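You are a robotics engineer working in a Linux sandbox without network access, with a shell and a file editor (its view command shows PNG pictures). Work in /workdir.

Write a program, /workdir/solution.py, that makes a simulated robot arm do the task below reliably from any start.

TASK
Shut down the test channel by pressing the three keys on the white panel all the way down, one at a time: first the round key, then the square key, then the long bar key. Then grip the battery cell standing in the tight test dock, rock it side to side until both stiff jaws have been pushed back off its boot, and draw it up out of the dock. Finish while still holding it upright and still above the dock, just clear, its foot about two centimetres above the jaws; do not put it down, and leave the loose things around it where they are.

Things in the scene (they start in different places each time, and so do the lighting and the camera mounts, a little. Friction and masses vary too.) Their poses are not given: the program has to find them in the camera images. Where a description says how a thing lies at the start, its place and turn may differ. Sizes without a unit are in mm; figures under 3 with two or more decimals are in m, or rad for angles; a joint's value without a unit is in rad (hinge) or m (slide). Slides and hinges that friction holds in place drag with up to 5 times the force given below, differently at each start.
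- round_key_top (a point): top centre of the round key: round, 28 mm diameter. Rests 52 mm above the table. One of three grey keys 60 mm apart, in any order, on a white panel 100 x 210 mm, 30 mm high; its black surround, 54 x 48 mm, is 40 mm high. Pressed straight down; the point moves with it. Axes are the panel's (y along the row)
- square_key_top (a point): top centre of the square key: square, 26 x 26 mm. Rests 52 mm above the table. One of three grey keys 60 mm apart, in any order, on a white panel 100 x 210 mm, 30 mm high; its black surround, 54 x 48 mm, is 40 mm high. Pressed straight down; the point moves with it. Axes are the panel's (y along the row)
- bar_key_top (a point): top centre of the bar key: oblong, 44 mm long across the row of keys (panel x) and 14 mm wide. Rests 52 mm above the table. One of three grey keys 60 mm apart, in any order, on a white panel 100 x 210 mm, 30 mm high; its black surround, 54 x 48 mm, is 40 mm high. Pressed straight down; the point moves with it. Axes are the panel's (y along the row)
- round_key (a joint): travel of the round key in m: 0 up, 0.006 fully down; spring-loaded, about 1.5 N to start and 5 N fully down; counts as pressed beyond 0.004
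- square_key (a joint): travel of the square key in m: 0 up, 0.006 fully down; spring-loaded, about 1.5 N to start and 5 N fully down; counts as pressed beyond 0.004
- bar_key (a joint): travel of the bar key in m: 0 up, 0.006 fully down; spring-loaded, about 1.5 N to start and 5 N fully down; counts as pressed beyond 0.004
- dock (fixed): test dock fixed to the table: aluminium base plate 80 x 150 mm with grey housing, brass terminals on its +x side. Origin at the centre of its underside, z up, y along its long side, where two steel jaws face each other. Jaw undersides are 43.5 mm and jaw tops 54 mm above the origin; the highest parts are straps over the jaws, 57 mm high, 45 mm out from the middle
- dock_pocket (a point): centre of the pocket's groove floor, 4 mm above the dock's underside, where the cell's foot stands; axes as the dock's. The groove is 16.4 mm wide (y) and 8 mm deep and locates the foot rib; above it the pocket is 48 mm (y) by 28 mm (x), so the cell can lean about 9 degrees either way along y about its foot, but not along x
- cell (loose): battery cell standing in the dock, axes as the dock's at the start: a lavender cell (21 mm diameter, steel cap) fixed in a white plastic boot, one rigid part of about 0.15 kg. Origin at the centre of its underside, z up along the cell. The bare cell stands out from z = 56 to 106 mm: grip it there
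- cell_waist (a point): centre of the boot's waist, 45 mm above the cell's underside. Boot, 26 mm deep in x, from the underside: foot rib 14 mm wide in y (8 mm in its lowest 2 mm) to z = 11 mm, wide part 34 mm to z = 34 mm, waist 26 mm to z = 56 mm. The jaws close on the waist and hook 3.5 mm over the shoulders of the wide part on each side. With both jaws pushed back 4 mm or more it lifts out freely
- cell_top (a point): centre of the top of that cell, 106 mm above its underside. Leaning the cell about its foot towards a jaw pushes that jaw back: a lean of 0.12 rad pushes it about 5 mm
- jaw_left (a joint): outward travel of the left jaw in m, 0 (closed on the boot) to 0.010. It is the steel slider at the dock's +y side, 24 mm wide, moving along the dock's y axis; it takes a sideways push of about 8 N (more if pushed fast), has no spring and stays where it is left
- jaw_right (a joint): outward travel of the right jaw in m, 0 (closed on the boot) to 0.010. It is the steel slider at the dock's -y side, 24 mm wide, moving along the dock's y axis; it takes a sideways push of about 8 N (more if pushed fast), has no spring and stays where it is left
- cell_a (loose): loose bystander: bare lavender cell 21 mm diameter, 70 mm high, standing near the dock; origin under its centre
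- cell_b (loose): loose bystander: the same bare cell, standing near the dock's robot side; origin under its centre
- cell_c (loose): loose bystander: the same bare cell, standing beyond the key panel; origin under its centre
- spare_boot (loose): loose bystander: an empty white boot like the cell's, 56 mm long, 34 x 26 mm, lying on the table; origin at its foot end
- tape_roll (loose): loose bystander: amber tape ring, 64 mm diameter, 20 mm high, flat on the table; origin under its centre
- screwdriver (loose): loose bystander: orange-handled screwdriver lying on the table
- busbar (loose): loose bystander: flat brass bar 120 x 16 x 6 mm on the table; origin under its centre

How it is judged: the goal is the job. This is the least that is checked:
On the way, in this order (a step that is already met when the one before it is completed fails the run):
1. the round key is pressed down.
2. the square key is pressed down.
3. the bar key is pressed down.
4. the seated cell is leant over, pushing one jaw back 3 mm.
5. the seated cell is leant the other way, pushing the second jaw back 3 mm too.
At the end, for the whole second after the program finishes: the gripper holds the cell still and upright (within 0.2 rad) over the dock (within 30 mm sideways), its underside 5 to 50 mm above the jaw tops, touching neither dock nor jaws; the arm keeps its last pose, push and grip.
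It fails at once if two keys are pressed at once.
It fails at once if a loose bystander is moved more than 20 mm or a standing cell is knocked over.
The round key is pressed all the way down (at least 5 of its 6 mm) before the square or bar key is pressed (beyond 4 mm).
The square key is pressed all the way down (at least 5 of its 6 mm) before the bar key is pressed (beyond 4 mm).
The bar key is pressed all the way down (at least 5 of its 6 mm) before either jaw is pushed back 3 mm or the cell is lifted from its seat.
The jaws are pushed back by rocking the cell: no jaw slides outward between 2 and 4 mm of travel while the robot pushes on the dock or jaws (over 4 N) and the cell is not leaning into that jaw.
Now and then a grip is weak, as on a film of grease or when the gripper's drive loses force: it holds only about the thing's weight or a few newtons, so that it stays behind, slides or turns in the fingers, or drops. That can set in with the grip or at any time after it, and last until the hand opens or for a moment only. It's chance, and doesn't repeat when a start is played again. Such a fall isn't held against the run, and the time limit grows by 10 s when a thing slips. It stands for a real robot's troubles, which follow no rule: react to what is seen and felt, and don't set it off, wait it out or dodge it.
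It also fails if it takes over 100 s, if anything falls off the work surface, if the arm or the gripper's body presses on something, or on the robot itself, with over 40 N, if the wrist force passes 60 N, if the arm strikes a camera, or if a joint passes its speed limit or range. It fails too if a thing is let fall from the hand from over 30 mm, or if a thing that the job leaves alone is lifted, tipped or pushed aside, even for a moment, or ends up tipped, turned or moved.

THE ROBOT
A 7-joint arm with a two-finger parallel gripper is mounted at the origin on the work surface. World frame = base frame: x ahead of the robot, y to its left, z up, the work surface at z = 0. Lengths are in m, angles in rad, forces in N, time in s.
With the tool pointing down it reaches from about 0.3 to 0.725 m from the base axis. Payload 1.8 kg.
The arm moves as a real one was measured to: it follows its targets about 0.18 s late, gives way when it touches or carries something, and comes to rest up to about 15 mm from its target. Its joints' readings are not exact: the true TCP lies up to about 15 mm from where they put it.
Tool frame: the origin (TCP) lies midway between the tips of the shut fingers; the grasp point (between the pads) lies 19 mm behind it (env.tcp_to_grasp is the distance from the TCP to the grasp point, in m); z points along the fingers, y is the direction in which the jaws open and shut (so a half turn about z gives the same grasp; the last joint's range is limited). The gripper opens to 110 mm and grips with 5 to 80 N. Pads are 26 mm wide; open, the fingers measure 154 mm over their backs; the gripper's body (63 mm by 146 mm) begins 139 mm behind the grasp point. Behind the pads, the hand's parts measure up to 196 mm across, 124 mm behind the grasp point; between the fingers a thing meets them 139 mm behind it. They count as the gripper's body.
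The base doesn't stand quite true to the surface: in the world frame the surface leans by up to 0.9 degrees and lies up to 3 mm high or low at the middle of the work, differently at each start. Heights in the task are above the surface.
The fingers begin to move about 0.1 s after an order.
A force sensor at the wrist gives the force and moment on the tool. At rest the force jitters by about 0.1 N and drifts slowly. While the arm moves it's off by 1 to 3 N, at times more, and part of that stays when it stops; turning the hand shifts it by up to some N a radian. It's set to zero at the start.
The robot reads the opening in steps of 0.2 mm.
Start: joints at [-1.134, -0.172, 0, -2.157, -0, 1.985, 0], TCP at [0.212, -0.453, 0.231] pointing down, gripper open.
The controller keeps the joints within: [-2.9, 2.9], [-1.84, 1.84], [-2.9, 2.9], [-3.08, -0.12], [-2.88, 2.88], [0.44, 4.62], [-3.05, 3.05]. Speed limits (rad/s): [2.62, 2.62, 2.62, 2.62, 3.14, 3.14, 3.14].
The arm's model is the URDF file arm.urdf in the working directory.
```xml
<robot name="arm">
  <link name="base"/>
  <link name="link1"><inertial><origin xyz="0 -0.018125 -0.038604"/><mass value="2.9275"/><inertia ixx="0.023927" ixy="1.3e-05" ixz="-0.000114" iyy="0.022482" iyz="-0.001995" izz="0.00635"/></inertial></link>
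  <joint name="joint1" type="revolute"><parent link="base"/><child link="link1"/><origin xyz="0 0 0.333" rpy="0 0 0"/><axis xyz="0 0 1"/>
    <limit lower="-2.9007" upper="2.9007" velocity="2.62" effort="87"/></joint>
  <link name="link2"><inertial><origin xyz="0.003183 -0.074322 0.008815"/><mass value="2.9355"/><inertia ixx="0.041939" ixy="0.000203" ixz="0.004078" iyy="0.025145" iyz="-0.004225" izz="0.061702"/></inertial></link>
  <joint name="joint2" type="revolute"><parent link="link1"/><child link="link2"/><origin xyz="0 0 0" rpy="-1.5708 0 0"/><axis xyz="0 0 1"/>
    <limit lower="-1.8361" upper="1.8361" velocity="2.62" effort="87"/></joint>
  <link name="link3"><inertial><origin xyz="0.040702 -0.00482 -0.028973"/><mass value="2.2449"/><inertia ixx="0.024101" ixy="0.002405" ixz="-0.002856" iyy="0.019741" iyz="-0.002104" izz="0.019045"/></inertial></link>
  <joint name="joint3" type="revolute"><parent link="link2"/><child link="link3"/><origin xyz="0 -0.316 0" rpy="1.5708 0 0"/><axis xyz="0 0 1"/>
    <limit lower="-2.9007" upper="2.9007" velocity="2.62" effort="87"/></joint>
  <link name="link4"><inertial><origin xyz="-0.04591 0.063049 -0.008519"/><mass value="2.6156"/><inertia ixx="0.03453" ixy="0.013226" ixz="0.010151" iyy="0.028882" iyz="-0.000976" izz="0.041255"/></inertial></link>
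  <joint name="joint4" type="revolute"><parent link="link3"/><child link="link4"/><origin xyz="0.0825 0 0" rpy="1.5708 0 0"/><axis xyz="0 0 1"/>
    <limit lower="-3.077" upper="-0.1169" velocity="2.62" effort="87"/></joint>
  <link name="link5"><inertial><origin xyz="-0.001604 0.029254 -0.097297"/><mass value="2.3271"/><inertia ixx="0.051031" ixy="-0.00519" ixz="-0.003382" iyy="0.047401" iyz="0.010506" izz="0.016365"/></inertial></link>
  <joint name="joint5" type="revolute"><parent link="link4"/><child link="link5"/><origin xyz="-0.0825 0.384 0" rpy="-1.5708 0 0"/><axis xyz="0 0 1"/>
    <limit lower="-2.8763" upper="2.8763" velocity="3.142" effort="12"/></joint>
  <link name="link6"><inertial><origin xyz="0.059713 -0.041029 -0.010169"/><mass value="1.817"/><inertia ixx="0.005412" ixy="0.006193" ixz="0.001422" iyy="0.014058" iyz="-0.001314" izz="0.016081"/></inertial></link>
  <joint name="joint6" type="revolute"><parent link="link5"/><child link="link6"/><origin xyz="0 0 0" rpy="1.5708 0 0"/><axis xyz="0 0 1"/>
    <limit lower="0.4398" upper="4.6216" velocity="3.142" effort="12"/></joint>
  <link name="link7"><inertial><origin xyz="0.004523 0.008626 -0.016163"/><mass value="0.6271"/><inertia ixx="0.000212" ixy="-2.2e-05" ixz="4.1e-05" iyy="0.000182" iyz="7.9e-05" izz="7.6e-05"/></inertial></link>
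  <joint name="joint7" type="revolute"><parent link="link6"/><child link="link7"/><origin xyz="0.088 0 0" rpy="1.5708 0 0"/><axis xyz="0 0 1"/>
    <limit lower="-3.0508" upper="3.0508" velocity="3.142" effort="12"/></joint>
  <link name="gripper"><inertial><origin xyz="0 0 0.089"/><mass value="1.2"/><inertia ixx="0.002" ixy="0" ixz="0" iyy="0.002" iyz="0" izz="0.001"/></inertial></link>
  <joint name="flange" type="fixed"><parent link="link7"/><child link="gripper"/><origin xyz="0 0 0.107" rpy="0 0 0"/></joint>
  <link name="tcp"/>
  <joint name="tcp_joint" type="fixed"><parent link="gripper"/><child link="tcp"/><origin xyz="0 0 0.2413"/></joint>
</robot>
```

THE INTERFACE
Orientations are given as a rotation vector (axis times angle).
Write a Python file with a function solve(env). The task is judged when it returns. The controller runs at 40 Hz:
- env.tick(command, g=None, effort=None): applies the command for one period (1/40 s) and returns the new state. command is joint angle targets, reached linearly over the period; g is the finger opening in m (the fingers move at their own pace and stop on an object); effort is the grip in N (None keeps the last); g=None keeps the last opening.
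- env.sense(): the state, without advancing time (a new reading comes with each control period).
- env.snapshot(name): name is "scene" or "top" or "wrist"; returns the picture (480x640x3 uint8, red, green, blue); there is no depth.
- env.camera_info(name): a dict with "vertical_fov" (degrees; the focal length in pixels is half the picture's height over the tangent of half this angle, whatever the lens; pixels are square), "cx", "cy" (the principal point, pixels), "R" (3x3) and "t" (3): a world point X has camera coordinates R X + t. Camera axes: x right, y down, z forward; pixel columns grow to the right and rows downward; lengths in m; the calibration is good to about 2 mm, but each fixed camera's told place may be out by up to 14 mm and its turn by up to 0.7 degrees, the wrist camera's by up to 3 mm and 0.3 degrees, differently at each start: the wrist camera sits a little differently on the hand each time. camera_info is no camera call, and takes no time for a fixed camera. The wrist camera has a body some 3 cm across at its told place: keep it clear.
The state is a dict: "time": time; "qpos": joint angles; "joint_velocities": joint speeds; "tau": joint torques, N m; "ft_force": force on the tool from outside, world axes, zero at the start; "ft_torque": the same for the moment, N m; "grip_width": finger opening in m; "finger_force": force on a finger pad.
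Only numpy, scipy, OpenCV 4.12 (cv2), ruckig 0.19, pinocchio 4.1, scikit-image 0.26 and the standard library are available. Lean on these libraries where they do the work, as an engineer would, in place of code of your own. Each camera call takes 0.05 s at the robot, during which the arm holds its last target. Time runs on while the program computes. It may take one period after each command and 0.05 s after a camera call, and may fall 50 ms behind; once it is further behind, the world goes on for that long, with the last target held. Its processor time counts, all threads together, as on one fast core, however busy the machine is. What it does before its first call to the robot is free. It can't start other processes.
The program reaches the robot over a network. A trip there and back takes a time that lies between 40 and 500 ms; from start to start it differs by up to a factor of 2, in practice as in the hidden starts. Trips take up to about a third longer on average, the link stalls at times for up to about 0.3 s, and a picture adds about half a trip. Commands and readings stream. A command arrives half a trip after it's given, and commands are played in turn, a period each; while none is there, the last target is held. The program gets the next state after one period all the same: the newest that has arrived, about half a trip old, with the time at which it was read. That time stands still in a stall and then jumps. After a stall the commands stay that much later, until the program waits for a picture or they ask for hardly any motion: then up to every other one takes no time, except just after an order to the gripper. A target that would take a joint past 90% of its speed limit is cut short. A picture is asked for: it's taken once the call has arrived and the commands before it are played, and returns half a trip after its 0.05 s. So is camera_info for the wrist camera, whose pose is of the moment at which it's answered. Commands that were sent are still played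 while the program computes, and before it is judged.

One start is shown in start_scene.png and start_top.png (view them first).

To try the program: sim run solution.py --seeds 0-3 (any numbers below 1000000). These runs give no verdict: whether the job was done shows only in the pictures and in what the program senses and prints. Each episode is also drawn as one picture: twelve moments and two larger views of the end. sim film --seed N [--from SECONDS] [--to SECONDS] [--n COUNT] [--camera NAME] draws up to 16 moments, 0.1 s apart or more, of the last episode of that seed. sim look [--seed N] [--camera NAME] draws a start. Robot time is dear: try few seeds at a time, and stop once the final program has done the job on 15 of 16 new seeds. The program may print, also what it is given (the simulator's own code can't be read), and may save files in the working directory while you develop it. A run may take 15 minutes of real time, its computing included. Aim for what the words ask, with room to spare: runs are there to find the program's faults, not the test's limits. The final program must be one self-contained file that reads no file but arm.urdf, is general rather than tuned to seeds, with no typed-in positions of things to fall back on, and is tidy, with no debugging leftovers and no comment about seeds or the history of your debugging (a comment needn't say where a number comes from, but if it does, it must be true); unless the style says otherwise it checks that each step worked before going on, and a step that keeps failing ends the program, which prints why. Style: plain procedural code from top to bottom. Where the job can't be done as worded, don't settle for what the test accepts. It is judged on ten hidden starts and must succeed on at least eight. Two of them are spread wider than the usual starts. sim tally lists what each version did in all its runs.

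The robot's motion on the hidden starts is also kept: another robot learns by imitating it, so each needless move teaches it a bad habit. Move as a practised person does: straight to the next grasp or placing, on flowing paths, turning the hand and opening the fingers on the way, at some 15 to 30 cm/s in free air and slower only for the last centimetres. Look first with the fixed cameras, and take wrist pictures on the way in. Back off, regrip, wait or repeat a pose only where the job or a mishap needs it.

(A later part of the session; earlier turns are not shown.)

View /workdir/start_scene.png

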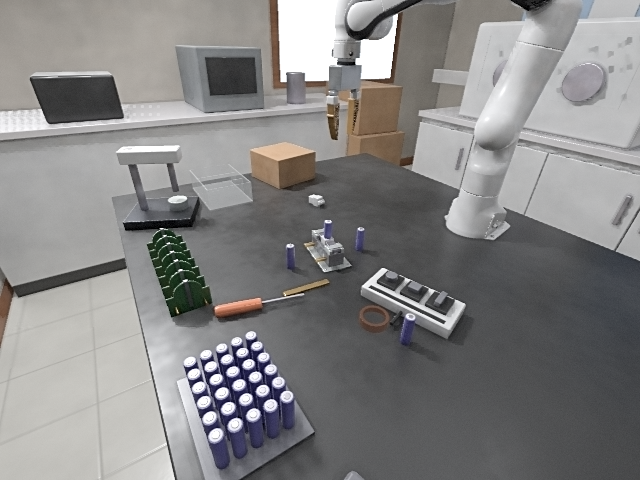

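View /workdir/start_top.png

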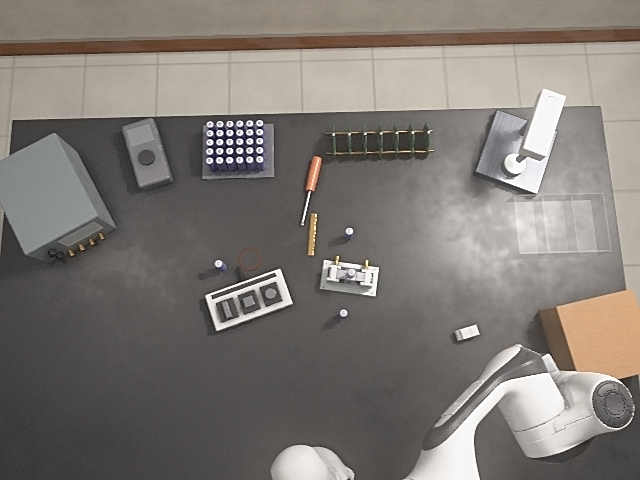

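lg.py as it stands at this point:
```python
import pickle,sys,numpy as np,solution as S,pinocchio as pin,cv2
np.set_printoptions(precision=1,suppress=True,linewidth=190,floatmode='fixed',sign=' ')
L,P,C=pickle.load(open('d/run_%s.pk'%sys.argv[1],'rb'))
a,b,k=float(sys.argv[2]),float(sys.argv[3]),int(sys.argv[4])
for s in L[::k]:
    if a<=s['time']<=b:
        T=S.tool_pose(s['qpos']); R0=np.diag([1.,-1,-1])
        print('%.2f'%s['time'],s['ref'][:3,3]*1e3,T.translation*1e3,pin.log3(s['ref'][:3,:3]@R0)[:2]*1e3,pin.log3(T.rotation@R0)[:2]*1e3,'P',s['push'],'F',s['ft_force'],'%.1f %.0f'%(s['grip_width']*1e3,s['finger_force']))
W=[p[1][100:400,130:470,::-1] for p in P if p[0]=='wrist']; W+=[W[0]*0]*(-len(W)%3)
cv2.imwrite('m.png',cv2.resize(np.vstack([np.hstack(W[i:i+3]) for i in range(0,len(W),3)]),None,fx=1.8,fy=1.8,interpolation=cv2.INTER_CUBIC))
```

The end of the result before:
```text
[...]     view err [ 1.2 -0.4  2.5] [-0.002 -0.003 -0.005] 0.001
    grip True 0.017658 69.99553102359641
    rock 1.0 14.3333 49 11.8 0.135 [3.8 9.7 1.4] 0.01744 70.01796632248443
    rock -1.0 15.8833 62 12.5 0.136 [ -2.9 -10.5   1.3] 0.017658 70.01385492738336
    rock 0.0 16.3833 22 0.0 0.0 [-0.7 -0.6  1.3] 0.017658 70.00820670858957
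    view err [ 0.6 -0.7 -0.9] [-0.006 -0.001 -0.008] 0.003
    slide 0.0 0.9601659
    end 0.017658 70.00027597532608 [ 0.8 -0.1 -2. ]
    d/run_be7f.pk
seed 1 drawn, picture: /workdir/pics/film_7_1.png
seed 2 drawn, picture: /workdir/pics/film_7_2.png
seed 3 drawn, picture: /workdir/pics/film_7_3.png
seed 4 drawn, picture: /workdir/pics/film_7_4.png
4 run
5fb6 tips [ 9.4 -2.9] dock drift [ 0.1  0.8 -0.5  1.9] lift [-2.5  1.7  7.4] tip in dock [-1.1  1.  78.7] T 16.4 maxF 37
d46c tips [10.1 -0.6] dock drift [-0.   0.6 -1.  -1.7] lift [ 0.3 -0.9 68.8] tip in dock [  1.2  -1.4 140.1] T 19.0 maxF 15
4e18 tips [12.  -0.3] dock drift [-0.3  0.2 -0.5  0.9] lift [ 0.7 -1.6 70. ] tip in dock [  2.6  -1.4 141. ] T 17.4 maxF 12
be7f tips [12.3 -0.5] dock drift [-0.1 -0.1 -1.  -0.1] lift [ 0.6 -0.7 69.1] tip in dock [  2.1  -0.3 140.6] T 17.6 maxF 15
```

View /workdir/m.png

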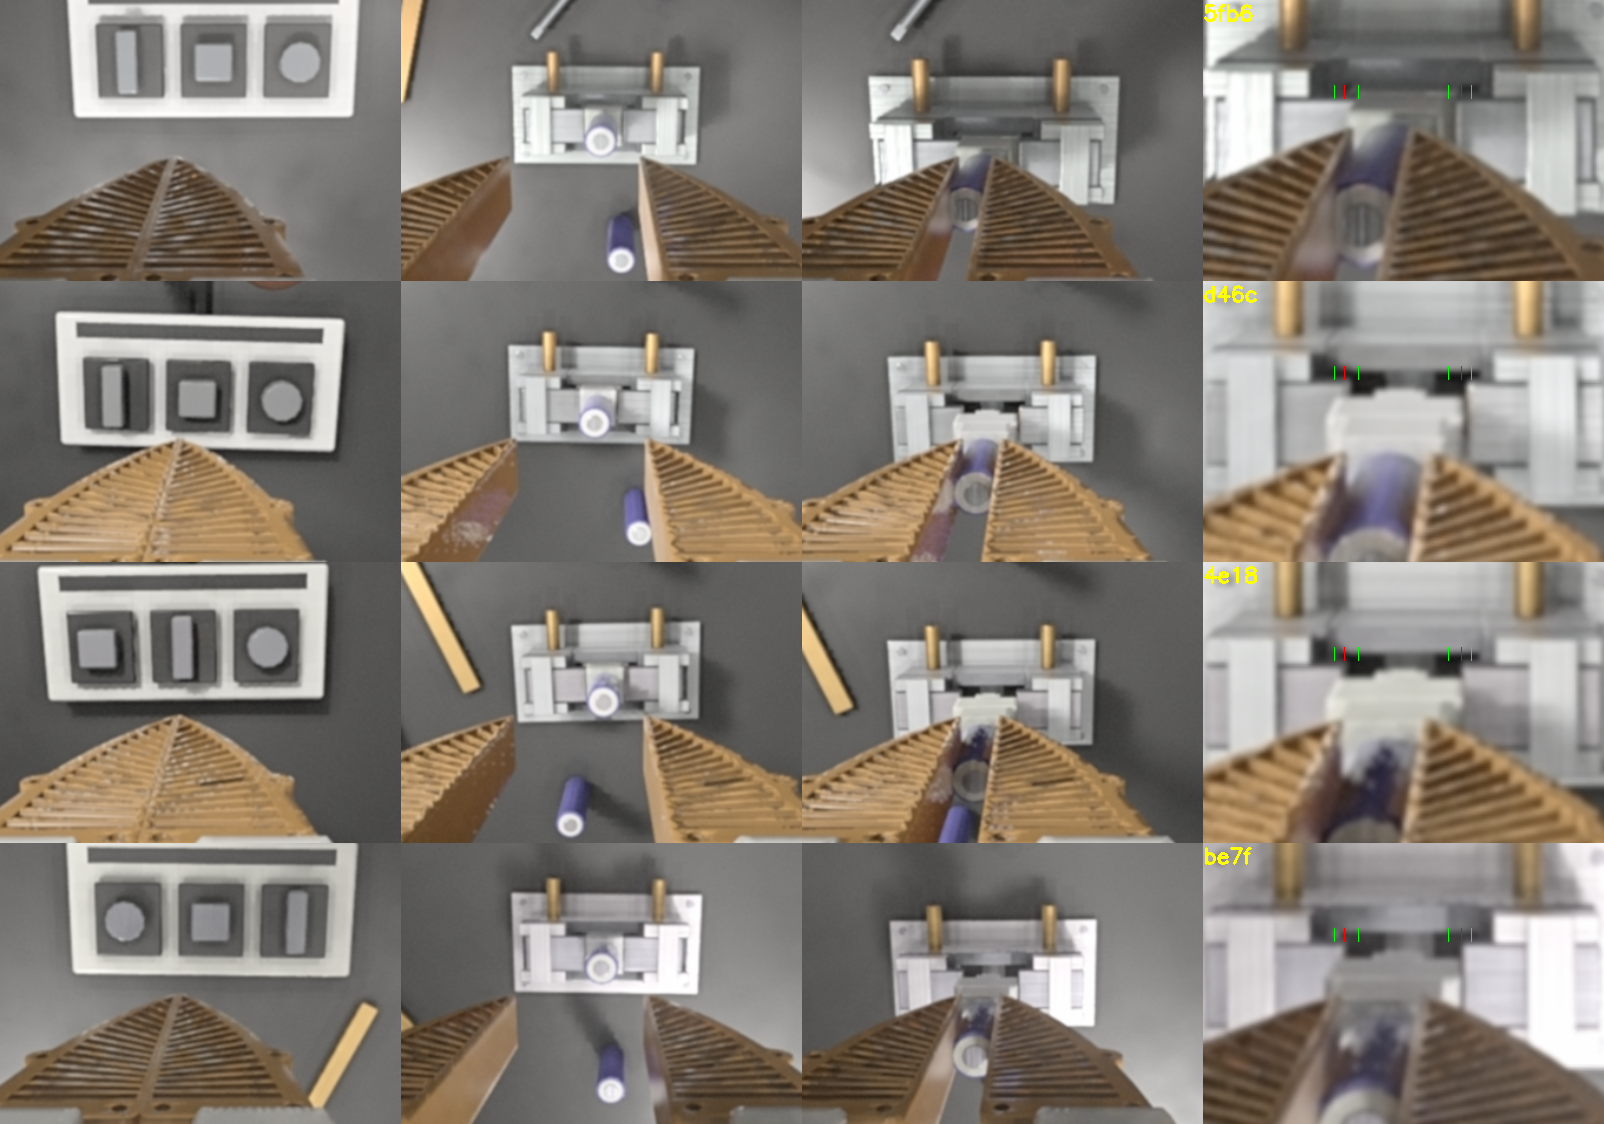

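```bash
cd /workdir; python3 lg.py 5fb6 13.9 15.4 1 | cut -c1-200; python3 lg.py d46c 14.5 19 3;  python3 lg.py 4e18 5.3 6.3 1
```

```text
14.07 [650.0 -52.6  76.5] [651.1 -52.9  79.2] [ 0.1  0.0] [-2.8 -3.0] P [ 0.0 -0.0  0.0] F [ 0.5  1.9  0.4] 17.4 70
14.10 [650.0 -52.7  76.5] [651.1 -53.0  79.2] [ 0.7  0.1] [-2.8 -3.0] P [ 0.0 -0.0  0.0] F [ 0.2  1.9  0.4] 17.4 70
14.12 [650.0 -52.8  76.5] [651.1 -53.0  79.2] [ 2.1  0.4] [-2.8 -3.0] P [ 0.0 -0.0  0.0] F [ 0.5  1.9  0.4] 17.4 70
14.15 [650.1 -52.9  76.5] [651.1 -53.0  79.2] [ 4.7  1.0] [-2.8 -3.0] P [ 0.0 -0.0  0.0] F [ 0.5  1.8  0.3] 17.4 70
14.18 [650.2 -53.1  76.5] [651.1 -53.0  79.2] [ 8.6  1.8] [-2.8 -3.0] P [ 0.0 -0.0  0.0] F [ 0.5  1.8  0.4] 16.4 39
14.20 [650.3 -53.4  76.5] [651.1 -53.0  79.2] [ 13.8   2.8] [-2.8 -3.0] P [ 0.0 -0.0  0.0] F [ 0.5  1.9  0.3] 17.9 21
14.23 [650.5 -53.8  76.5] [651.1 -53.0  79.2] [ 20.3   4.1] [-2.8 -3.0] P [ 0.0 -0.0  0.0] F [ 0.5  1.8  0.3] 18.3 17
14.26 [650.7 -54.3  76.5] [651.1 -53.0  79.2] [ 28.0   5.7] [-2.8 -3.0] P [ 0.0 -0.0  0.0] F [ 0.4  1.6  0.4] 18.3 16
14.28 [650.9 -54.8  76.5] [651.1 -53.0  79.2] [ 36.7   7.5] [-2.8 -3.0] P [ 0.0 -0.0  0.0] F [ 0.5  1.9  0.4] 18.3 16
14.32 [651.1 -55.4  76.4] [651.1 -53.0  79.2] [ 46.2   9.4] [-2.8 -3.0] P [ 0.2 -0.4  0.0] F [ 0.3  1.7  0.3] 18.3 16
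14.34 [651.4 -56.0  76.4] [651.1 -53.0  79.2] [ 56.2  11.5] [-2.8 -3.0] P [ 0.3 -0.7  0.0] F [ 0.4  2.0  0.4] 18.3 16
14.37 [651.6 -56.6  76.4] [651.1 -53.1  79.2] [ 66.6  13.6] [-2.8 -2.9] P [ 0.5 -1.1  0.0] F [ 0.3  2.3  0.5] 18.3 16
14.39 [651.9 -57.2  76.3] [651.1 -53.3  79.1] [ 76.9  15.7] [-2.8 -2.9] P [ 0.6 -1.5  0.0] F [ 0.5  2.7  1.1] 18.3 16
14.41 [652.2 -57.8  76.3] [651.0 -53.6  79.1] [ 87.0  17.7] [-2.8 -2.9] P [ 0.8 -1.8  0.0] F [ 0.5  3.1  1.1] 18.3 16
14.43 [652.4 -58.4  76.2] [651.0 -54.1  79.1] [ 96.5  19.7] [-2.3 -3.0] P [ 0.9 -2.2  0.0] F [-0.0  3.2  0.9] 18.3 16
14.46 [652.6 -58.9  76.1] [651.0 -54.6  79.1] [ 105.2   21.5] [-0.7 -3.1] P [ 1.1 -2.6  0.0] F [-0.3  3.6  0.4] 18.3 16
14.48 [652.8 -59.4  76.1] [651.0 -55.1  79.1] [ 112.9   23.0] [ 2.5 -2.5] P [ 1.3 -2.9  0.0] F [-0.9  4.4  0.5] 18.3 16
14.52 [653.0 -59.7  76.0] [650.9 -55.3  79.1] [ 119.4   24.3] [10.1 -0.7] P [ 1.4 -3.3  0.0] F [-0.7  4.1  0.7] 18.3 16
14.54 [653.1 -60.0  76.0] [650.8 -55.5  79.0] [ 124.6   25.4] [ 17.4   1.0] P [ 1.6 -3.7  0.0] F [-0.1  4.0  0.6] 18.3 16
14.57 [653.2 -60.3  76.0] [650.8 -55.8  79.0] [ 128.4   26.2] [ 25.8   3.0] P [ 1.7 -4.0  0.0] F [-0.6  4.0  0.4] 18.3 16
14.57 [653.3 -60.4  75.9] [650.8 -55.9  79.0] [ 131.0   26.7] [ 28.9   3.8] P [ 1.9 -4.4  0.0] F [-0.6  4.4  0.7] 18.3 16
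14.58 [653.3 -60.5  75.9] [650.8 -56.0  79.0] [ 132.5   27.0] [ 32.0   4.5] P [ 2.0 -4.8  0.0] F [-0.8  4.7  1.0] 18.3 16
14.61 [653.3 -60.5  75.9] [650.6 -56.1  78.9] [ 133.1   27.1] [ 42.5   7.2] P [ 2.2 -5.2  0.0] F [-0.6  5.6  0.8] 18.3 16
14.63 [653.3 -60.6  75.9] [650.5 -56.0  78.8] [ 133.2   27.2] [ 53.8  10.1] P [ 2.3 -5.5  0.0] F [-0.8  5.4  0.6] 18.3 16
14.66 [653.3 -60.5  75.9] [650.4 -55.9  78.7] [ 133.1   27.1] [ 65.1  12.9] P [ 2.3 -5.5  0.0] F [-1.0  5.4  0.8] 18.5 16
14.67 [653.3 -60.5  75.9] [650.4 -55.9  78.6] [ 132.3   27.0] [ 68.8  13.9] P [ 2.3 -5.4  0.0] F [-1.1  5.6  0.9] 18.5 16
14.69 [653.3 -60.4  76.0] [650.3 -55.8  78.5] [ 130.4   26.6] [ 79.7  16.7] P [ 2.2 -5.1  0.0] F [-1.2  5.5  0.8] 18.5 16
14.72 [653.2 -60.2  76.0] [650.2 -55.8  78.5] [ 127.2   25.9] [ 89.8  19.4] P [ 2.0 -4.7  0.0] F [-1.5  5.4  1.1] 18.5 16
14.74 [653.1 -59.9  76.0] [650.3 -55.9  78.4] [ 122.4   25.0] [ 98.7  21.8] P [ 1.8 -4.2  0.0] F [-1.5  5.1  1.3] 18.7 16
14.79 [652.9 -59.5  76.1] [650.6 -57.0  78.5] [ 116.0   23.7] [ 111.3   25.3] P [ 1.5 -3.5  0.0] F [-0.8  5.2  0.4] 15.3 70
14.82 [652.7 -59.1  76.1] [650.8 -57.6  78.5] [ 108.1   22.1] [ 115.8   26.6] P [ 1.2 -2.8  0.0] F [-1.4  5.4  0.1] 15.3 70
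14.84 [652.5 -58.5  76.2] [651.0 -58.0  78.5] [ 99.0  20.2] [ 119.3   27.5] P [ 0.9 -2.0  0.0] F [-1.3  6.1  0.5] 15.3 70
14.87 [652.2 -57.9  76.3] [651.2 -58.4  78.5] [ 88.8  18.1] [ 121.7   28.1] P [ 0.6 -1.4  0.0] F [-1.8  6.0  0.5] 15.3 70
14.89 [651.9 -57.3  76.3] [651.3 -58.8  78.5] [ 77.9  15.9] [ 123.0   28.5] P [ 0.3 -0.8  0.0] F [-1.6  6.4  0.3] 15.3 70
14.92 [651.6 -56.6  76.4] [651.4 -59.1  78.5] [ 66.6  13.6] [ 123.5   28.6] P [ 0.2 -0.4  0.0] F [-2.2  7.3  0.2] 15.3 70
14.93 [651.4 -55.9  76.4] [651.5 -59.3  78.5] [ 55.3  11.3] [ 123.5   28.5] P [ 0.1 -0.1  0.0] F [-2.5  7.4  0.3] 15.3 70
14.94 [651.1 -55.3  76.4] [651.5 -59.4  78.6] [ 44.4   9.1] [ 123.4   28.4] P [ 0.0 -0.0  0.0] F [-2.6  7.3  0.2] 15.3 70
14.97 [650.8 -54.7  76.5] [651.5 -59.5  78.6] [ 34.2   7.0] [ 123.4   28.4] P [ 0.0 -0.0  0.0] F [-2.2  7.4  0.3] 15.3 70
14.99 [650.6 -54.1  76.5] [651.5 -59.4  78.6] [ 25.0   5.1] [ 123.5   28.4] P [ 0.0 -0.0  0.0] F [-2.1  7.0  0.3] 15.3 70
15.02 [650.4 -53.7  76.5] [651.5 -59.2  78.6] [ 17.2   3.5] [ 123.6   28.3] P [ 0.0 -0.0  0.0] F [-2.3  4.5  0.2] 15.3 70
15.07 [650.2 -53.3  76.5] [651.7 -58.9  78.5] [ 10.8   2.2] [ 120.7   27.0] P [ 0.0 -0.0  0.0] F [-1.6  3.5  1.2] 15.3 70
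15.10 [650.1 -53.0  76.5] [651.8 -58.8  78.5] [ 6.0  1.2] [ 116.6   25.9] P [ 0.0 -0.0  0.0] F [-1.3  1.8  0.3] 15.3 70
15.13 [650.0 -52.8  76.5] [651.8 -58.5  78.3] [ 2.7  0.6] [ 108.1   23.7] P [ 0.0 -0.0  0.0] F [-0.6  1.1  1.5] 15.3 70
15.16 [650.0 -52.7  76.5] [652.0 -58.2  78.3] [ 0.9  0.2] [ 99.8  21.2] P [ 0.0 -0.0  0.0] F [-0.5  1.1  1.8] 15.3 70
15.18 [650.0 -52.6  76.5] [652.2 -57.9  78.4] [ 0.1  0.0] [ 90.2  18.5] P [ 0.0 -0.0  0.0] F [ 0.0  0.8  0.1] 15.3 70
15.20 [650.0 -52.6  76.5] [652.4 -57.6  78.4] [-0.0  0.0] [ 83.2  16.6] P [ 0.0 -0.0  0.0] F [ 0.1  0.4 -0.4] 15.3 70
15.22 [650.0 -52.6  76.5] [652.6 -57.1  78.4] [-0.0  0.0] [ 72.1  13.7] P [ 0.0 -0.0  0.0] F [-0.0  1.1  0.3] 15.3 70
15.25 [650.0 -52.6  76.6] [652.7 -56.4  78.5] [-0.0  0.0] [ 60.9  10.8] P [ 0.0 -0.0  0.0] F [-0.2  1.5  0.9] 15.3 70
15.28 [650.0 -52.6  76.8] [652.8 -55.7  78.5] [-0.0  0.0] [ 49.9   8.3] P [ 0.0 -0.0  0.0] F [-1.3  2.2  1.6] 15.3 70
15.29 [650.0 -52.6  77.2] [652.6 -55.3  78.5] [-0.0  0.0] [ 42.9   7.1] P [ 0.0 -0.0  0.0] F [-1.6  2.1  1.7] 15.3 70
15.31 [650.0 -52.6  77.8] [652.5 -54.9  78.5] [-0.0  0.0] [ 36.3   6.1] P [ 0.0 -0.0  0.0] F [-1.4  2.3  0.9] 15.3 70
15.33 [650.0 -52.6  78.8] [652.2 -54.2  78.6] [-0.0  0.0] [ 27.3   4.6] P [ 0.0 -0.0  0.0] F [-0.6  1.5  0.9] 15.3 70
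15.36 [650.0 -52.6  80.1] [652.0 -53.6  78.6] [-0.0  0.0] [ 19.4   3.1] P [ 0.0 -0.0  0.0] F [-0.1  1.3  1.3] 15.3 70
14.64 [ 442.6 -219.5   72.8] [ 443.8 -219.2   75.0] [ 0.7  0.1] [-1.9 -2.7] P [ 0.0 -0.0  0.0] F [-0.8  1.1  3.9] 17.4 70
14.71 [ 442.7 -220.0   72.8] [ 443.8 -219.1   75.0] [ 8.7  1.0] [-2.0 -2.7] P [ 0.0 -0.0  0.0] F [-0.7  1.1  3.9] 17.4 70
14.79 [ 443.0 -221.2   72.7] [ 443.8 -219.1   75.0] [ 28.2   3.3] [-1.9 -2.7] P [ 0.0 -0.0  0.0] F [-0.9  0.7  3.9] 17.4 70
14.85 [ 443.4 -223.0   72.7] [ 443.8 -219.2   75.0] [ 56.7   6.7] [-1.9 -2.7] P [ 0.2 -0.8  0.0] F [-0.8  1.1  3.9] 17.4 70
14.93 [ 443.9 -224.9   72.5] [ 443.7 -219.5   75.0] [ 87.8  10.4] [-1.6 -2.9] P [ 0.5 -1.9  0.0] F [-0.8  3.8  4.2] 17.4 70
14.98 [ 444.3 -226.6   72.3] [ 443.5 -219.5   75.1] [ 113.9   13.5] [ 3.2 -2.5] P [ 0.7 -3.1  0.0] F [-0.7  2.8  0.6] 17.4 70
15.07 [ 444.5 -227.5   72.2] [ 443.0 -220.3   75.0] [ 129.6   15.4] [ 27.5   2.0] P [ 1.0 -4.3  0.0] F [-0.4  3.2  1.2] 17.4 70
15.16 [ 444.6 -227.8   72.2] [ 443.1 -221.4   74.9] [ 134.3   15.9] [ 61.1   7.5] P [ 1.3 -5.4  0.0] F [-1.1  4.0  0.0] 17.4 70
15.23 [ 444.6 -227.8   72.2] [ 443.4 -223.5   74.7] [ 134.4   15.9] [ 89.1  11.8] P [ 1.6 -6.6  0.0] F [-0.7  4.0  0.9] 17.4 70
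15.31 [ 444.6 -227.8   72.2] [ 443.7 -225.3   74.6] [ 134.4   15.9] [ 110.8   14.8] P [ 1.9 -7.8  0.0] F [-1.1  4.4  1.0] 17.4 70
15.38 [ 444.6 -227.8   72.2] [ 443.9 -226.4   74.7] [ 134.4   15.9] [ 121.2   16.1] P [ 2.1 -8.7  0.0] F [-1.1  5.6  0.4] 17.4 70
15.47 [ 444.6 -227.8   72.2] [ 444.0 -227.1   74.8] [ 134.4   15.9] [ 123.8   16.1] P [ 2.3 -9.4  0.0] F [-1.4  7.4  1.1] 17.4 70
15.53 [ 444.6 -227.8   72.2] [ 444.0 -227.3   74.8] [ 134.4   15.9] [ 123.8   16.0] P [  2.4 -10.1   0.0] F [-1.8  8.3  1.0] 17.4 70
15.61 [ 444.6 -227.8   72.2] [ 444.1 -227.5   74.8] [ 134.4   15.9] [ 123.8   15.8] P [  2.6 -10.7   0.0] F [-1.9  9.2  1.2] 17.4 70
15.67 [ 444.6 -227.8   72.2] [ 444.1 -227.7   74.8] [ 134.4   15.9] [ 123.9   15.6] P [  2.7 -11.3   0.0] F [-1.7  9.9  1.1] 17.4 70
15.72 [ 444.6 -227.8   72.2] [ 444.2 -227.8   74.9] [ 134.4   15.9] [ 124.0   15.5] P [  2.9 -11.8   0.0] F [-1.9  9.9  1.0] 17.4 70
15.82 [ 444.6 -227.8   72.2] [ 444.2 -228.0   74.9] [ 134.4   15.9] [ 124.3   15.4] P [  3.0 -12.4   0.0] F [-2.2 10.9  1.0] 17.4 70
15.88 [ 444.6 -227.8   72.2] [ 444.2 -228.1   74.9] [ 134.4   15.9] [ 124.4   15.3] P [  3.1 -12.9   0.0] F [-2.6 11.2  1.0] 17.4 70
15.97 [ 444.6 -227.8   72.2] [ 444.3 -228.3   74.9] [ 134.4   15.9] [ 124.6   15.2] P [  3.2 -13.3   0.0] F [-2.5 11.8  1.0] 17.4 70
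16.07 [ 444.6 -227.8   72.2] [ 444.3 -228.5   74.9] [ 134.3   15.9] [ 124.7   15.0] P [  3.3 -13.6   0.0] F [-2.7 12.4  1.2] 17.4 70
16.12 [ 444.5 -227.6   72.2] [ 444.4 -228.7   75.0] [ 130.1   15.4] [ 124.8   15.0] P [  2.8 -11.6   0.0] F [-2.7 12.6  1.0] 17.4 70
16.19 [ 444.3 -226.6   72.3] [ 444.4 -228.8   75.0] [ 114.7   13.6] [ 124.7   14.9] P [ 1.6 -6.8  0.0] F [-2.6 12.8  0.9] 17.7 70
16.25 [ 443.9 -224.8   72.5] [ 444.5 -229.0   75.0] [ 86.0  10.2] [ 124.7   14.8] P [ 0.5 -2.0  0.0] F [-2.6 12.7  0.9] 17.7 70
16.32 [ 443.3 -222.3   72.7] [ 444.5 -229.4   75.0] [ 46.1   5.5] [ 124.6   14.6] P [ 0.0 -0.0  0.0] F [-2.4 12.9  0.8] 17.7 70
16.43 [ 442.6 -219.5   72.8] [ 444.7 -229.2   74.9] [-0.0  0.0] [ 124.7   14.6] P [ 0.0  0.0  0.0] F [-3.0  9.1  0.4] 17.4 70
16.52 [ 441.9 -216.6   72.7] [ 444.8 -228.1   74.4] [-46.1  -5.5] [ 117.0   12.2] P [-0.1  0.4 -0.0] F [-1.4  2.6  0.7] 17.4 70
16.59 [ 441.3 -214.1   72.5] [ 444.9 -226.4   74.5] [-86.0 -10.2] [ 92.8   8.4] P [-0.4  1.6 -0.0] F [-0.7 -0.4  2.0] 17.4 70
16.67 [ 440.9 -212.3   72.3] [ 444.8 -223.4   74.8] [-114.7  -13.6] [ 55.1   4.2] P [-0.7  2.7 -0.0] F [-0.7 -0.5  0.4] 17.4 70
16.72 [ 440.6 -211.4   72.2] [ 444.8 -221.1   75.0] [-130.1  -15.4] [ 24.5   0.7] P [-0.9  3.9 -0.0] F [-1.5 -1.0  1.8] 17.4 70
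16.78 [ 440.6 -211.1   72.2] [ 444.4 -218.1   75.1] [-134.3  -15.9] [-18.0  -3.4] P [-1.2  5.1 -0.0] F [-2.0  0.2  2.1] 17.4 70
16.79 [ 440.6 -211.1   72.2] [ 444.3 -217.7   75.1] [-134.4  -15.9] [-23.1  -3.9] P [-1.5  6.2 -0.0] F [-1.6  0.3  3.0] 17.4 70
16.93 [ 440.6 -211.1   72.2] [ 443.8 -213.7   75.4] [-134.4  -15.9] [-99.2 -14.1] P [-1.8  7.4 -0.0] F [-0.6 -1.0  3.9] 17.7 70
17.01 [ 440.6 -211.1   72.2] [ 443.5 -211.7   75.4] [-134.4  -15.9] [-120.1  -17.1] P [-2.0  8.4 -0.0] F [ 0.5 -1.3  2.6] 17.7 70
17.12 [ 440.6 -211.1   72.2] [ 443.3 -210.7   75.3] [-134.4  -15.9] [-132.3  -19.3] P [-2.2  9.1 -0.0] F [ 0.0 -1.0  3.2] 17.7 70
17.19 [ 440.6 -211.1   72.2] [ 443.3 -210.5   75.3] [-134.4  -15.9] [-132.8  -19.5] P [-2.3  9.6 -0.0] F [-0.0 -2.3  3.3] 17.7 70
17.24 [ 440.6 -211.1   72.2] [ 443.3 -210.3   75.3] [-134.4  -15.9] [-132.7  -19.5] P [-2.4 10.2 -0.0] F [-0.1 -3.4  4.0] 17.4 70
17.33 [ 440.6 -211.1   72.2] [ 443.1 -209.8   75.2] [-134.4  -15.9] [-132.6  -19.4] P [-2.6 10.6 -0.0] F [ 0.6 -5.4  2.8] 17.4 70
17.38 [ 440.6 -211.1   72.2] [ 443.1 -209.7   75.2] [-133.5  -15.8] [-132.6  -19.3] P [-2.5 10.5 -0.0] F [ 0.8 -6.0  2.8] 17.4 70
17.47 [ 440.7 -211.8   72.3] [ 443.1 -209.5   75.2] [-123.5  -14.7] [-132.6  -19.3] P [-2.0  8.1 -0.0] F [ 0.7 -7.0  2.7] 17.4 70
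17.56 [ 441.1 -213.2   72.4] [ 443.0 -209.4   75.2] [-99.9 -11.9] [-132.5  -19.2] P [-1.0  4.0 -0.0] F [ 1.2 -7.4  3.0] 17.4 70
17.65 [ 441.6 -215.3   72.6] [ 443.0 -209.2   75.2] [-67.2  -8.0] [-132.5  -19.2] P [-0.2  0.7 -0.0] F [ 1.4 -8.2  2.7] 17.4 70
17.69 [ 442.1 -217.3   72.7] [ 443.0 -209.2   75.2] [-34.5  -4.1] [-132.5  -19.2] P [ 0.0  0.0  0.0] F [ 1.3 -8.3  2.8] 17.4 70
17.78 [ 442.4 -218.8   72.8] [ 443.0 -209.1   75.2] [-10.9  -1.3] [-132.5  -19.2] P [ 0.0  0.0  0.0] F [ 1.3 -8.4  2.8] 17.4 70
17.87 [ 442.6 -219.4   72.8] [ 442.9 -209.5   75.3] [-0.9 -0.1] [-130.1  -19.6] P [ 0.0  0.0  0.0] F [ 1.8 -4.3 -0.3] 17.4 70
17.93 [ 442.6 -219.5   72.8] [ 442.7 -210.3   75.3] [-0.0  0.0] [-115.6  -18.3] P [ 0.0  0.0  0.0] F [ 0.1 -0.3  1.4] 17.4 70
18.02 [ 442.6 -219.5   73.4] [ 442.2 -212.1   75.4] [-0.0  0.0] [-81.6 -13.3] P [ 0.0  0.0  0.0] F [-0.4 -0.3  0.8] 17.4 70
18.07 [ 442.6 -219.4   76.3] [ 442.2 -214.3   75.3] [-0.0  0.0] [-55.3  -9.8] P [ 0.0  0.0  0.0] F [ 0.1  0.6  1.1] 17.4 70
18.17 [ 442.7 -219.4   82.1] [ 442.4 -217.3   75.1] [-0.0  0.0] [-21.6  -5.3] P [ 0.0  0.0  0.0] F [ 1.0 -1.0  0.7] 17.4 70
18.23 [ 442.9 -219.4   89.4] [ 442.4 -218.3   75.1] [-0.0  0.0] [-10.1  -3.6] P [ 0.0  0.0  0.0] F [ 0.9 -0.6  0.5] 17.4 70
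18.32 [ 443.0 -219.4   96.9] [ 442.5 -218.8   75.2] [-0.0  0.0] [-6.7 -2.9] P [ 0.0  0.0  0.0] F [ 0.4  0.7 -1.3] 17.4 70
18.39 [ 443.1 -219.3  104.4] [ 442.6 -218.9   75.3] [-0.0  0.0] [-6.8 -3.1] P [ 0.0  0.0  0.0] F [-0.3  0.6 -2.3] 17.4 70
18.44 [ 443.2 -219.3  111.9] [ 442.9 -219.1   75.9] [-0.0  0.0] [-6.7 -3.0] P [ 0.0  0.0  0.0] F [-0.2  0.8 -2.4] 17.4 70
18.54 [ 443.4 -219.3  119.4] [ 443.8 -219.6   80.6] [-0.0  0.0] [-6.6 -2.7] P [ 0.0  0.0  0.0] F [ 0.0  0.9 -3.6] 17.4 70
18.60 [ 443.5 -219.2  126.9] [ 444.1 -219.8   85.5] [-0.0  0.0] [-6.5 -2.4] P [ 0.0  0.0  0.0] F [-0.0  0.1 -2.9] 17.4 70
18.69 [ 443.6 -219.2  134.3] [ 444.5 -220.0   94.4] [-0.0  0.0] [-6.2 -1.9] P [ 0.0  0.0  0.0] F [ 0.5 -0.3 -1.2] 17.4 70
18.77 [ 443.7 -219.2  140.6] [ 444.4 -220.0  102.8] [-0.0  0.0] [-5.8 -1.1] P [ 0.0  0.0  0.0] F [ 0.5  1.6 -2.2] 17.4 70
18.82 [ 443.8 -219.1  144.0] [ 444.5 -220.1  107.1] [-0.0  0.0] [-5.8 -1.1] P [ 0.0  0.0  0.0] F [ 0.1  0.8 -1.9] 17.4 70
18.90 [ 443.8 -219.1  145.0] [ 444.5 -220.1  115.8] [-0.0  0.0] [-5.9 -1.0] P [ 0.0  0.0  0.0] F [ 0.1  0.4 -2.6] 17.4 70
18.96 [ 443.8 -219.1  145.0] [ 444.7 -220.3  121.9] [-0.0  0.0] [-6.2 -1.5] P [ 0.0  0.0  0.0] F [ 0.2  1.2 -2.1] 17.4 70
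18.97 [ 443.8 -219.1  145.0] [ 444.8 -220.3  122.7] [-0.0  0.0] [-6.3 -1.6] P [ 0.0  0.0  0.0] F [ 0.0  1.0 -2.6] 17.4 70
5.31 [ 559.0  111.4   59.4] [ 558.1  113.8   84.2] [-0.0  0.0] [ 0.7  0.7] P [ 0.0  0.0  0.0] F [ 1.0 -0.9 -1.5] 0.4 0
5.34 [ 559.0  111.4   58.2] [ 559.0  113.5   79.5] [-0.0  0.0] [ 0.8  0.1] P [ 0.0  0.0  0.0] F [-0.1 -0.3 -1.1] 0.4 0
5.37 [ 559.0  111.4   56.9] [ 559.6  113.5   76.4] [-0.0  0.0] [ 0.8 -0.4] P [ 0.0  0.0  0.0] F [ 0.8 -0.2 -1.0] 0.4 0
5.39 [ 559.0  111.4   55.7] [ 560.0  113.4   73.7] [-0.0  0.0] [ 0.9 -0.9] P [-0.0 -0.0 -0.0] F [-0.0 -0.1 -0.9] 0.4 0
5.42 [ 559.0  111.4   54.4] [ 560.3  113.4   70.7] [-0.0  0.0] [ 1.0 -1.5] P [-0.0 -0.0 -0.9] F [-0.3  0.0 -0.9] 0.4 0
5.45 [ 559.0  111.4   53.3] [ 560.4  113.4   68.8] [-0.0  0.0] [ 1.0 -1.8] P [-0.0 -0.0 -3.4] F [ 0.2 -0.3 -0.6] 0.4 0
5.47 [ 559.0  111.4   52.2] [ 560.5  113.3   67.2] [-0.0  0.0] [ 1.0 -2.1] P [-0.0 -0.0 -5.9] F [-0.4  0.1 -1.2] 0.4 0
5.49 [ 559.0  111.4   51.3] [ 560.6  113.3   66.3] [-0.0  0.0] [ 1.0 -2.2] P [-0.0 -0.0 -7.4] F [-0.0 -0.4 -1.1] 0.4 0
5.52 [ 559.0  111.4   50.7] [ 560.6  113.3   65.0] [-0.0  0.0] [ 1.0 -2.3] P [-0.0 -0.0 -7.9] F [-0.4  0.0 -0.9] 0.4 0
5.54 [ 559.0  111.4   50.3] [ 560.5  113.2   63.8] [-0.0  0.0] [ 1.1 -2.4] P [-0.0 -0.0 -8.0] F [ 0.1 -0.1 -1.1] 0.4 0
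5.55 [ 559.0  111.4   50.1] [ 560.5  113.2   63.5] [-0.0  0.0] [ 1.1 -2.4] P [-0.0 -0.0 -8.0] F [ 0.2 -0.4 -0.8] 0.4 0
5.58 [ 559.0  111.4   50.0] [ 560.5  113.2   62.3] [-0.0  0.0] [ 1.1 -2.3] P [-0.0 -0.0 -8.0] F [-0.1 -0.1 -0.0] 0.4 0
5.60 [ 559.0  111.4   50.0] [ 560.4  113.1   61.2] [-0.0  0.0] [ 1.1 -2.3] P [-0.0 -0.0 -8.0] F [-0.2 -0.1 -0.2] 0.4 0
5.62 [ 559.0  111.4   50.0] [ 560.3  113.1   60.1] [-0.0  0.0] [ 1.1 -2.2] P [-0.0 -0.0 -8.0] F [-0.2 -0.3 -0.2] 0.4 0
5.65 [ 559.0  111.4   50.0] [ 560.2  113.1   59.0] [-0.0  0.0] [ 1.1 -2.1] P [-0.0 -0.0 -8.0] F [-0.0  0.0  0.1] 0.4 0
5.67 [ 559.0  111.4   50.0] [ 560.2  113.1   57.8] [-0.0  0.0] [ 1.1 -2.1] P [-0.0 -0.0 -8.1] F [-0.2 -0.2  0.4] 0.4 0
5.72 [ 559.0  111.4   50.0] [ 559.9  113.0   55.7] [-0.0  0.0] [ 1.1 -1.6] P [-0.0 -0.0 -8.2] F [-0.2  0.6  1.3] 0.4 0
5.74 [ 559.0  111.4   50.0] [ 559.6  112.9   54.2] [-0.0  0.0] [ 1.0 -1.0] P [-0.0 -0.0 -8.4] F [ 0.3  0.5  2.5] 0.4 1
5.77 [ 559.0  111.4   50.0] [ 559.6  112.9   52.7] [-0.0  0.0] [ 1.0 -1.0] P [-0.0 -0.0 -8.5] F [ 0.8  0.1  2.9] 0.4 1
5.78 [ 559.0  111.4   50.0] [ 559.6  112.9   52.2] [-0.0  0.0] [ 1.0 -1.2] P [-0.0 -0.0 -8.6] F [ 1.4 -0.1  2.6] 0.4 2
5.78 [ 559.0  111.4   50.0] [ 559.6  112.9   51.8] [-0.0  0.0] [ 1.1 -1.3] P [-0.0 -0.0 -8.8] F [ 1.0 -0.3  2.6] 0.4 2
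5.81 [ 559.0  111.4   50.0] [ 559.8  113.0   50.5] [-0.0  0.0] [ 1.1 -1.6] P [-0.0 -0.0 -8.9] F [ 0.5  0.1  3.3] 0.4 2
5.83 [ 559.0  111.4   50.0] [ 559.8  113.0   49.3] [-0.0  0.0] [ 1.1 -1.6] P [-0.0 -0.0 -9.0] F [ 0.6  0.0  3.4] 0.4 2
5.86 [ 559.0  111.4   50.0] [ 559.8  113.0   48.5] [-0.0  0.0] [ 1.1 -1.6] P [-0.0 -0.0 -9.1] F [-0.5 -0.1  7.4] 0.4 5
5.88 [ 559.0  111.4   50.0] [ 559.9  113.0   48.1] [-0.0  0.0] [ 1.1 -1.8] P [-0.0 -0.0 -9.0] F [-1.6  0.2 11.9] 0.4 7
5.91 [ 559.0  111.4   50.1] [ 560.0  113.0   48.3] [-0.0  0.0] [ 1.1 -2.1] P [-0.0 -0.0 -8.2] F [-2.8 -0.3 10.4] 0.4 5
5.95 [ 559.0  111.4   50.3] [ 560.1  113.0   48.5] [-0.0  0.0] [ 1.2 -2.4] P [-0.0 -0.0 -6.6] F [-2.5 -0.4  8.5] 0.4 4
5.97 [ 559.0  111.4   50.7] [ 560.0  113.0   48.4] [-0.0  0.0] [ 1.1 -2.2] P [-0.0 -0.0 -4.6] F [-2.0 -0.3  8.7] 0.4 5
6.00 [ 559.0  111.4   51.3] [ 560.0  113.0   48.4] [-0.0  0.0] [ 1.1 -2.2] P [-0.0 -0.0 -2.5] F [-2.3 -0.3  8.9] 0.4 5
6.03 [ 559.0  111.5   52.3] [ 560.0  113.0   48.4] [-0.0  0.0] [ 1.1 -2.2] P [-0.0 -0.0 -0.9] F [-2.2 -0.4  9.1] 0.4 5
6.05 [ 558.9  111.7   53.6] [ 560.0  113.0   48.4] [-0.0  0.0] [ 1.1 -2.2] P [-0.0 -0.0 -0.1] F [-2.1 -0.3  9.1] 0.4 5
6.08 [ 558.8  112.0   55.3] [ 560.0  113.0   48.4] [-0.0  0.0] [ 1.1 -2.2] P [-0.0 -0.0 -0.0] F [-2.0 -0.3  9.1] 0.4 5
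6.10 [ 558.7  112.5   57.4] [ 560.0  113.0   48.4] [-0.0  0.0] [ 1.1 -2.2] P [-0.0 -0.0 -0.0] F [-2.0 -0.3  9.0] 0.4 5
6.12 [ 558.4  113.5   59.8] [ 560.0  113.0   48.4] [-0.0  0.0] [ 1.1 -2.2] P [-0.0 -0.0 -0.0] F [-2.1 -0.2  9.0] 0.4 5
6.16 [ 558.0  114.9   62.5] [ 560.0  113.0   48.4] [-0.0  0.0] [ 1.1 -2.2] P [-0.0 -0.0 -0.0] F [-1.9 -0.3  9.0] 0.4 5
6.18 [ 557.5  116.8   65.4] [ 560.0  113.0   48.4] [-0.0  0.0] [ 1.1 -2.2] P [-0.0 -0.0 -0.0] F [-1.9 -0.2  9.2] 0.4 5
6.21 [ 556.8  119.4   68.2] [ 560.0  113.0   48.4] [-0.0  0.0] [ 1.1 -2.2] P [-0.0 -0.0 -0.0] F [-2.0 -0.4  9.2] 0.4 5
6.22 [ 555.9  122.5   70.9] [ 560.0  113.0   48.4] [-0.0  0.0] [ 1.1 -2.2] P [-0.0 -0.0 -0.0] F [-2.0 -0.1  9.0] 0.4 5
6.25 [ 554.9  126.1   73.4] [ 560.0  113.0   48.5] [-0.0  0.0] [ 1.2 -2.5] P [-0.0 -0.0 -0.0] F [-2.1 -0.2  7.7] 0.4 4
6.28 [ 553.7  130.1   75.7] [ 560.2  113.1   48.9] [-0.0  0.0] [ 1.2 -3.0] P [-0.0 -0.0 -0.0] F [-2.2 -0.1  4.3] 0.4 3
```

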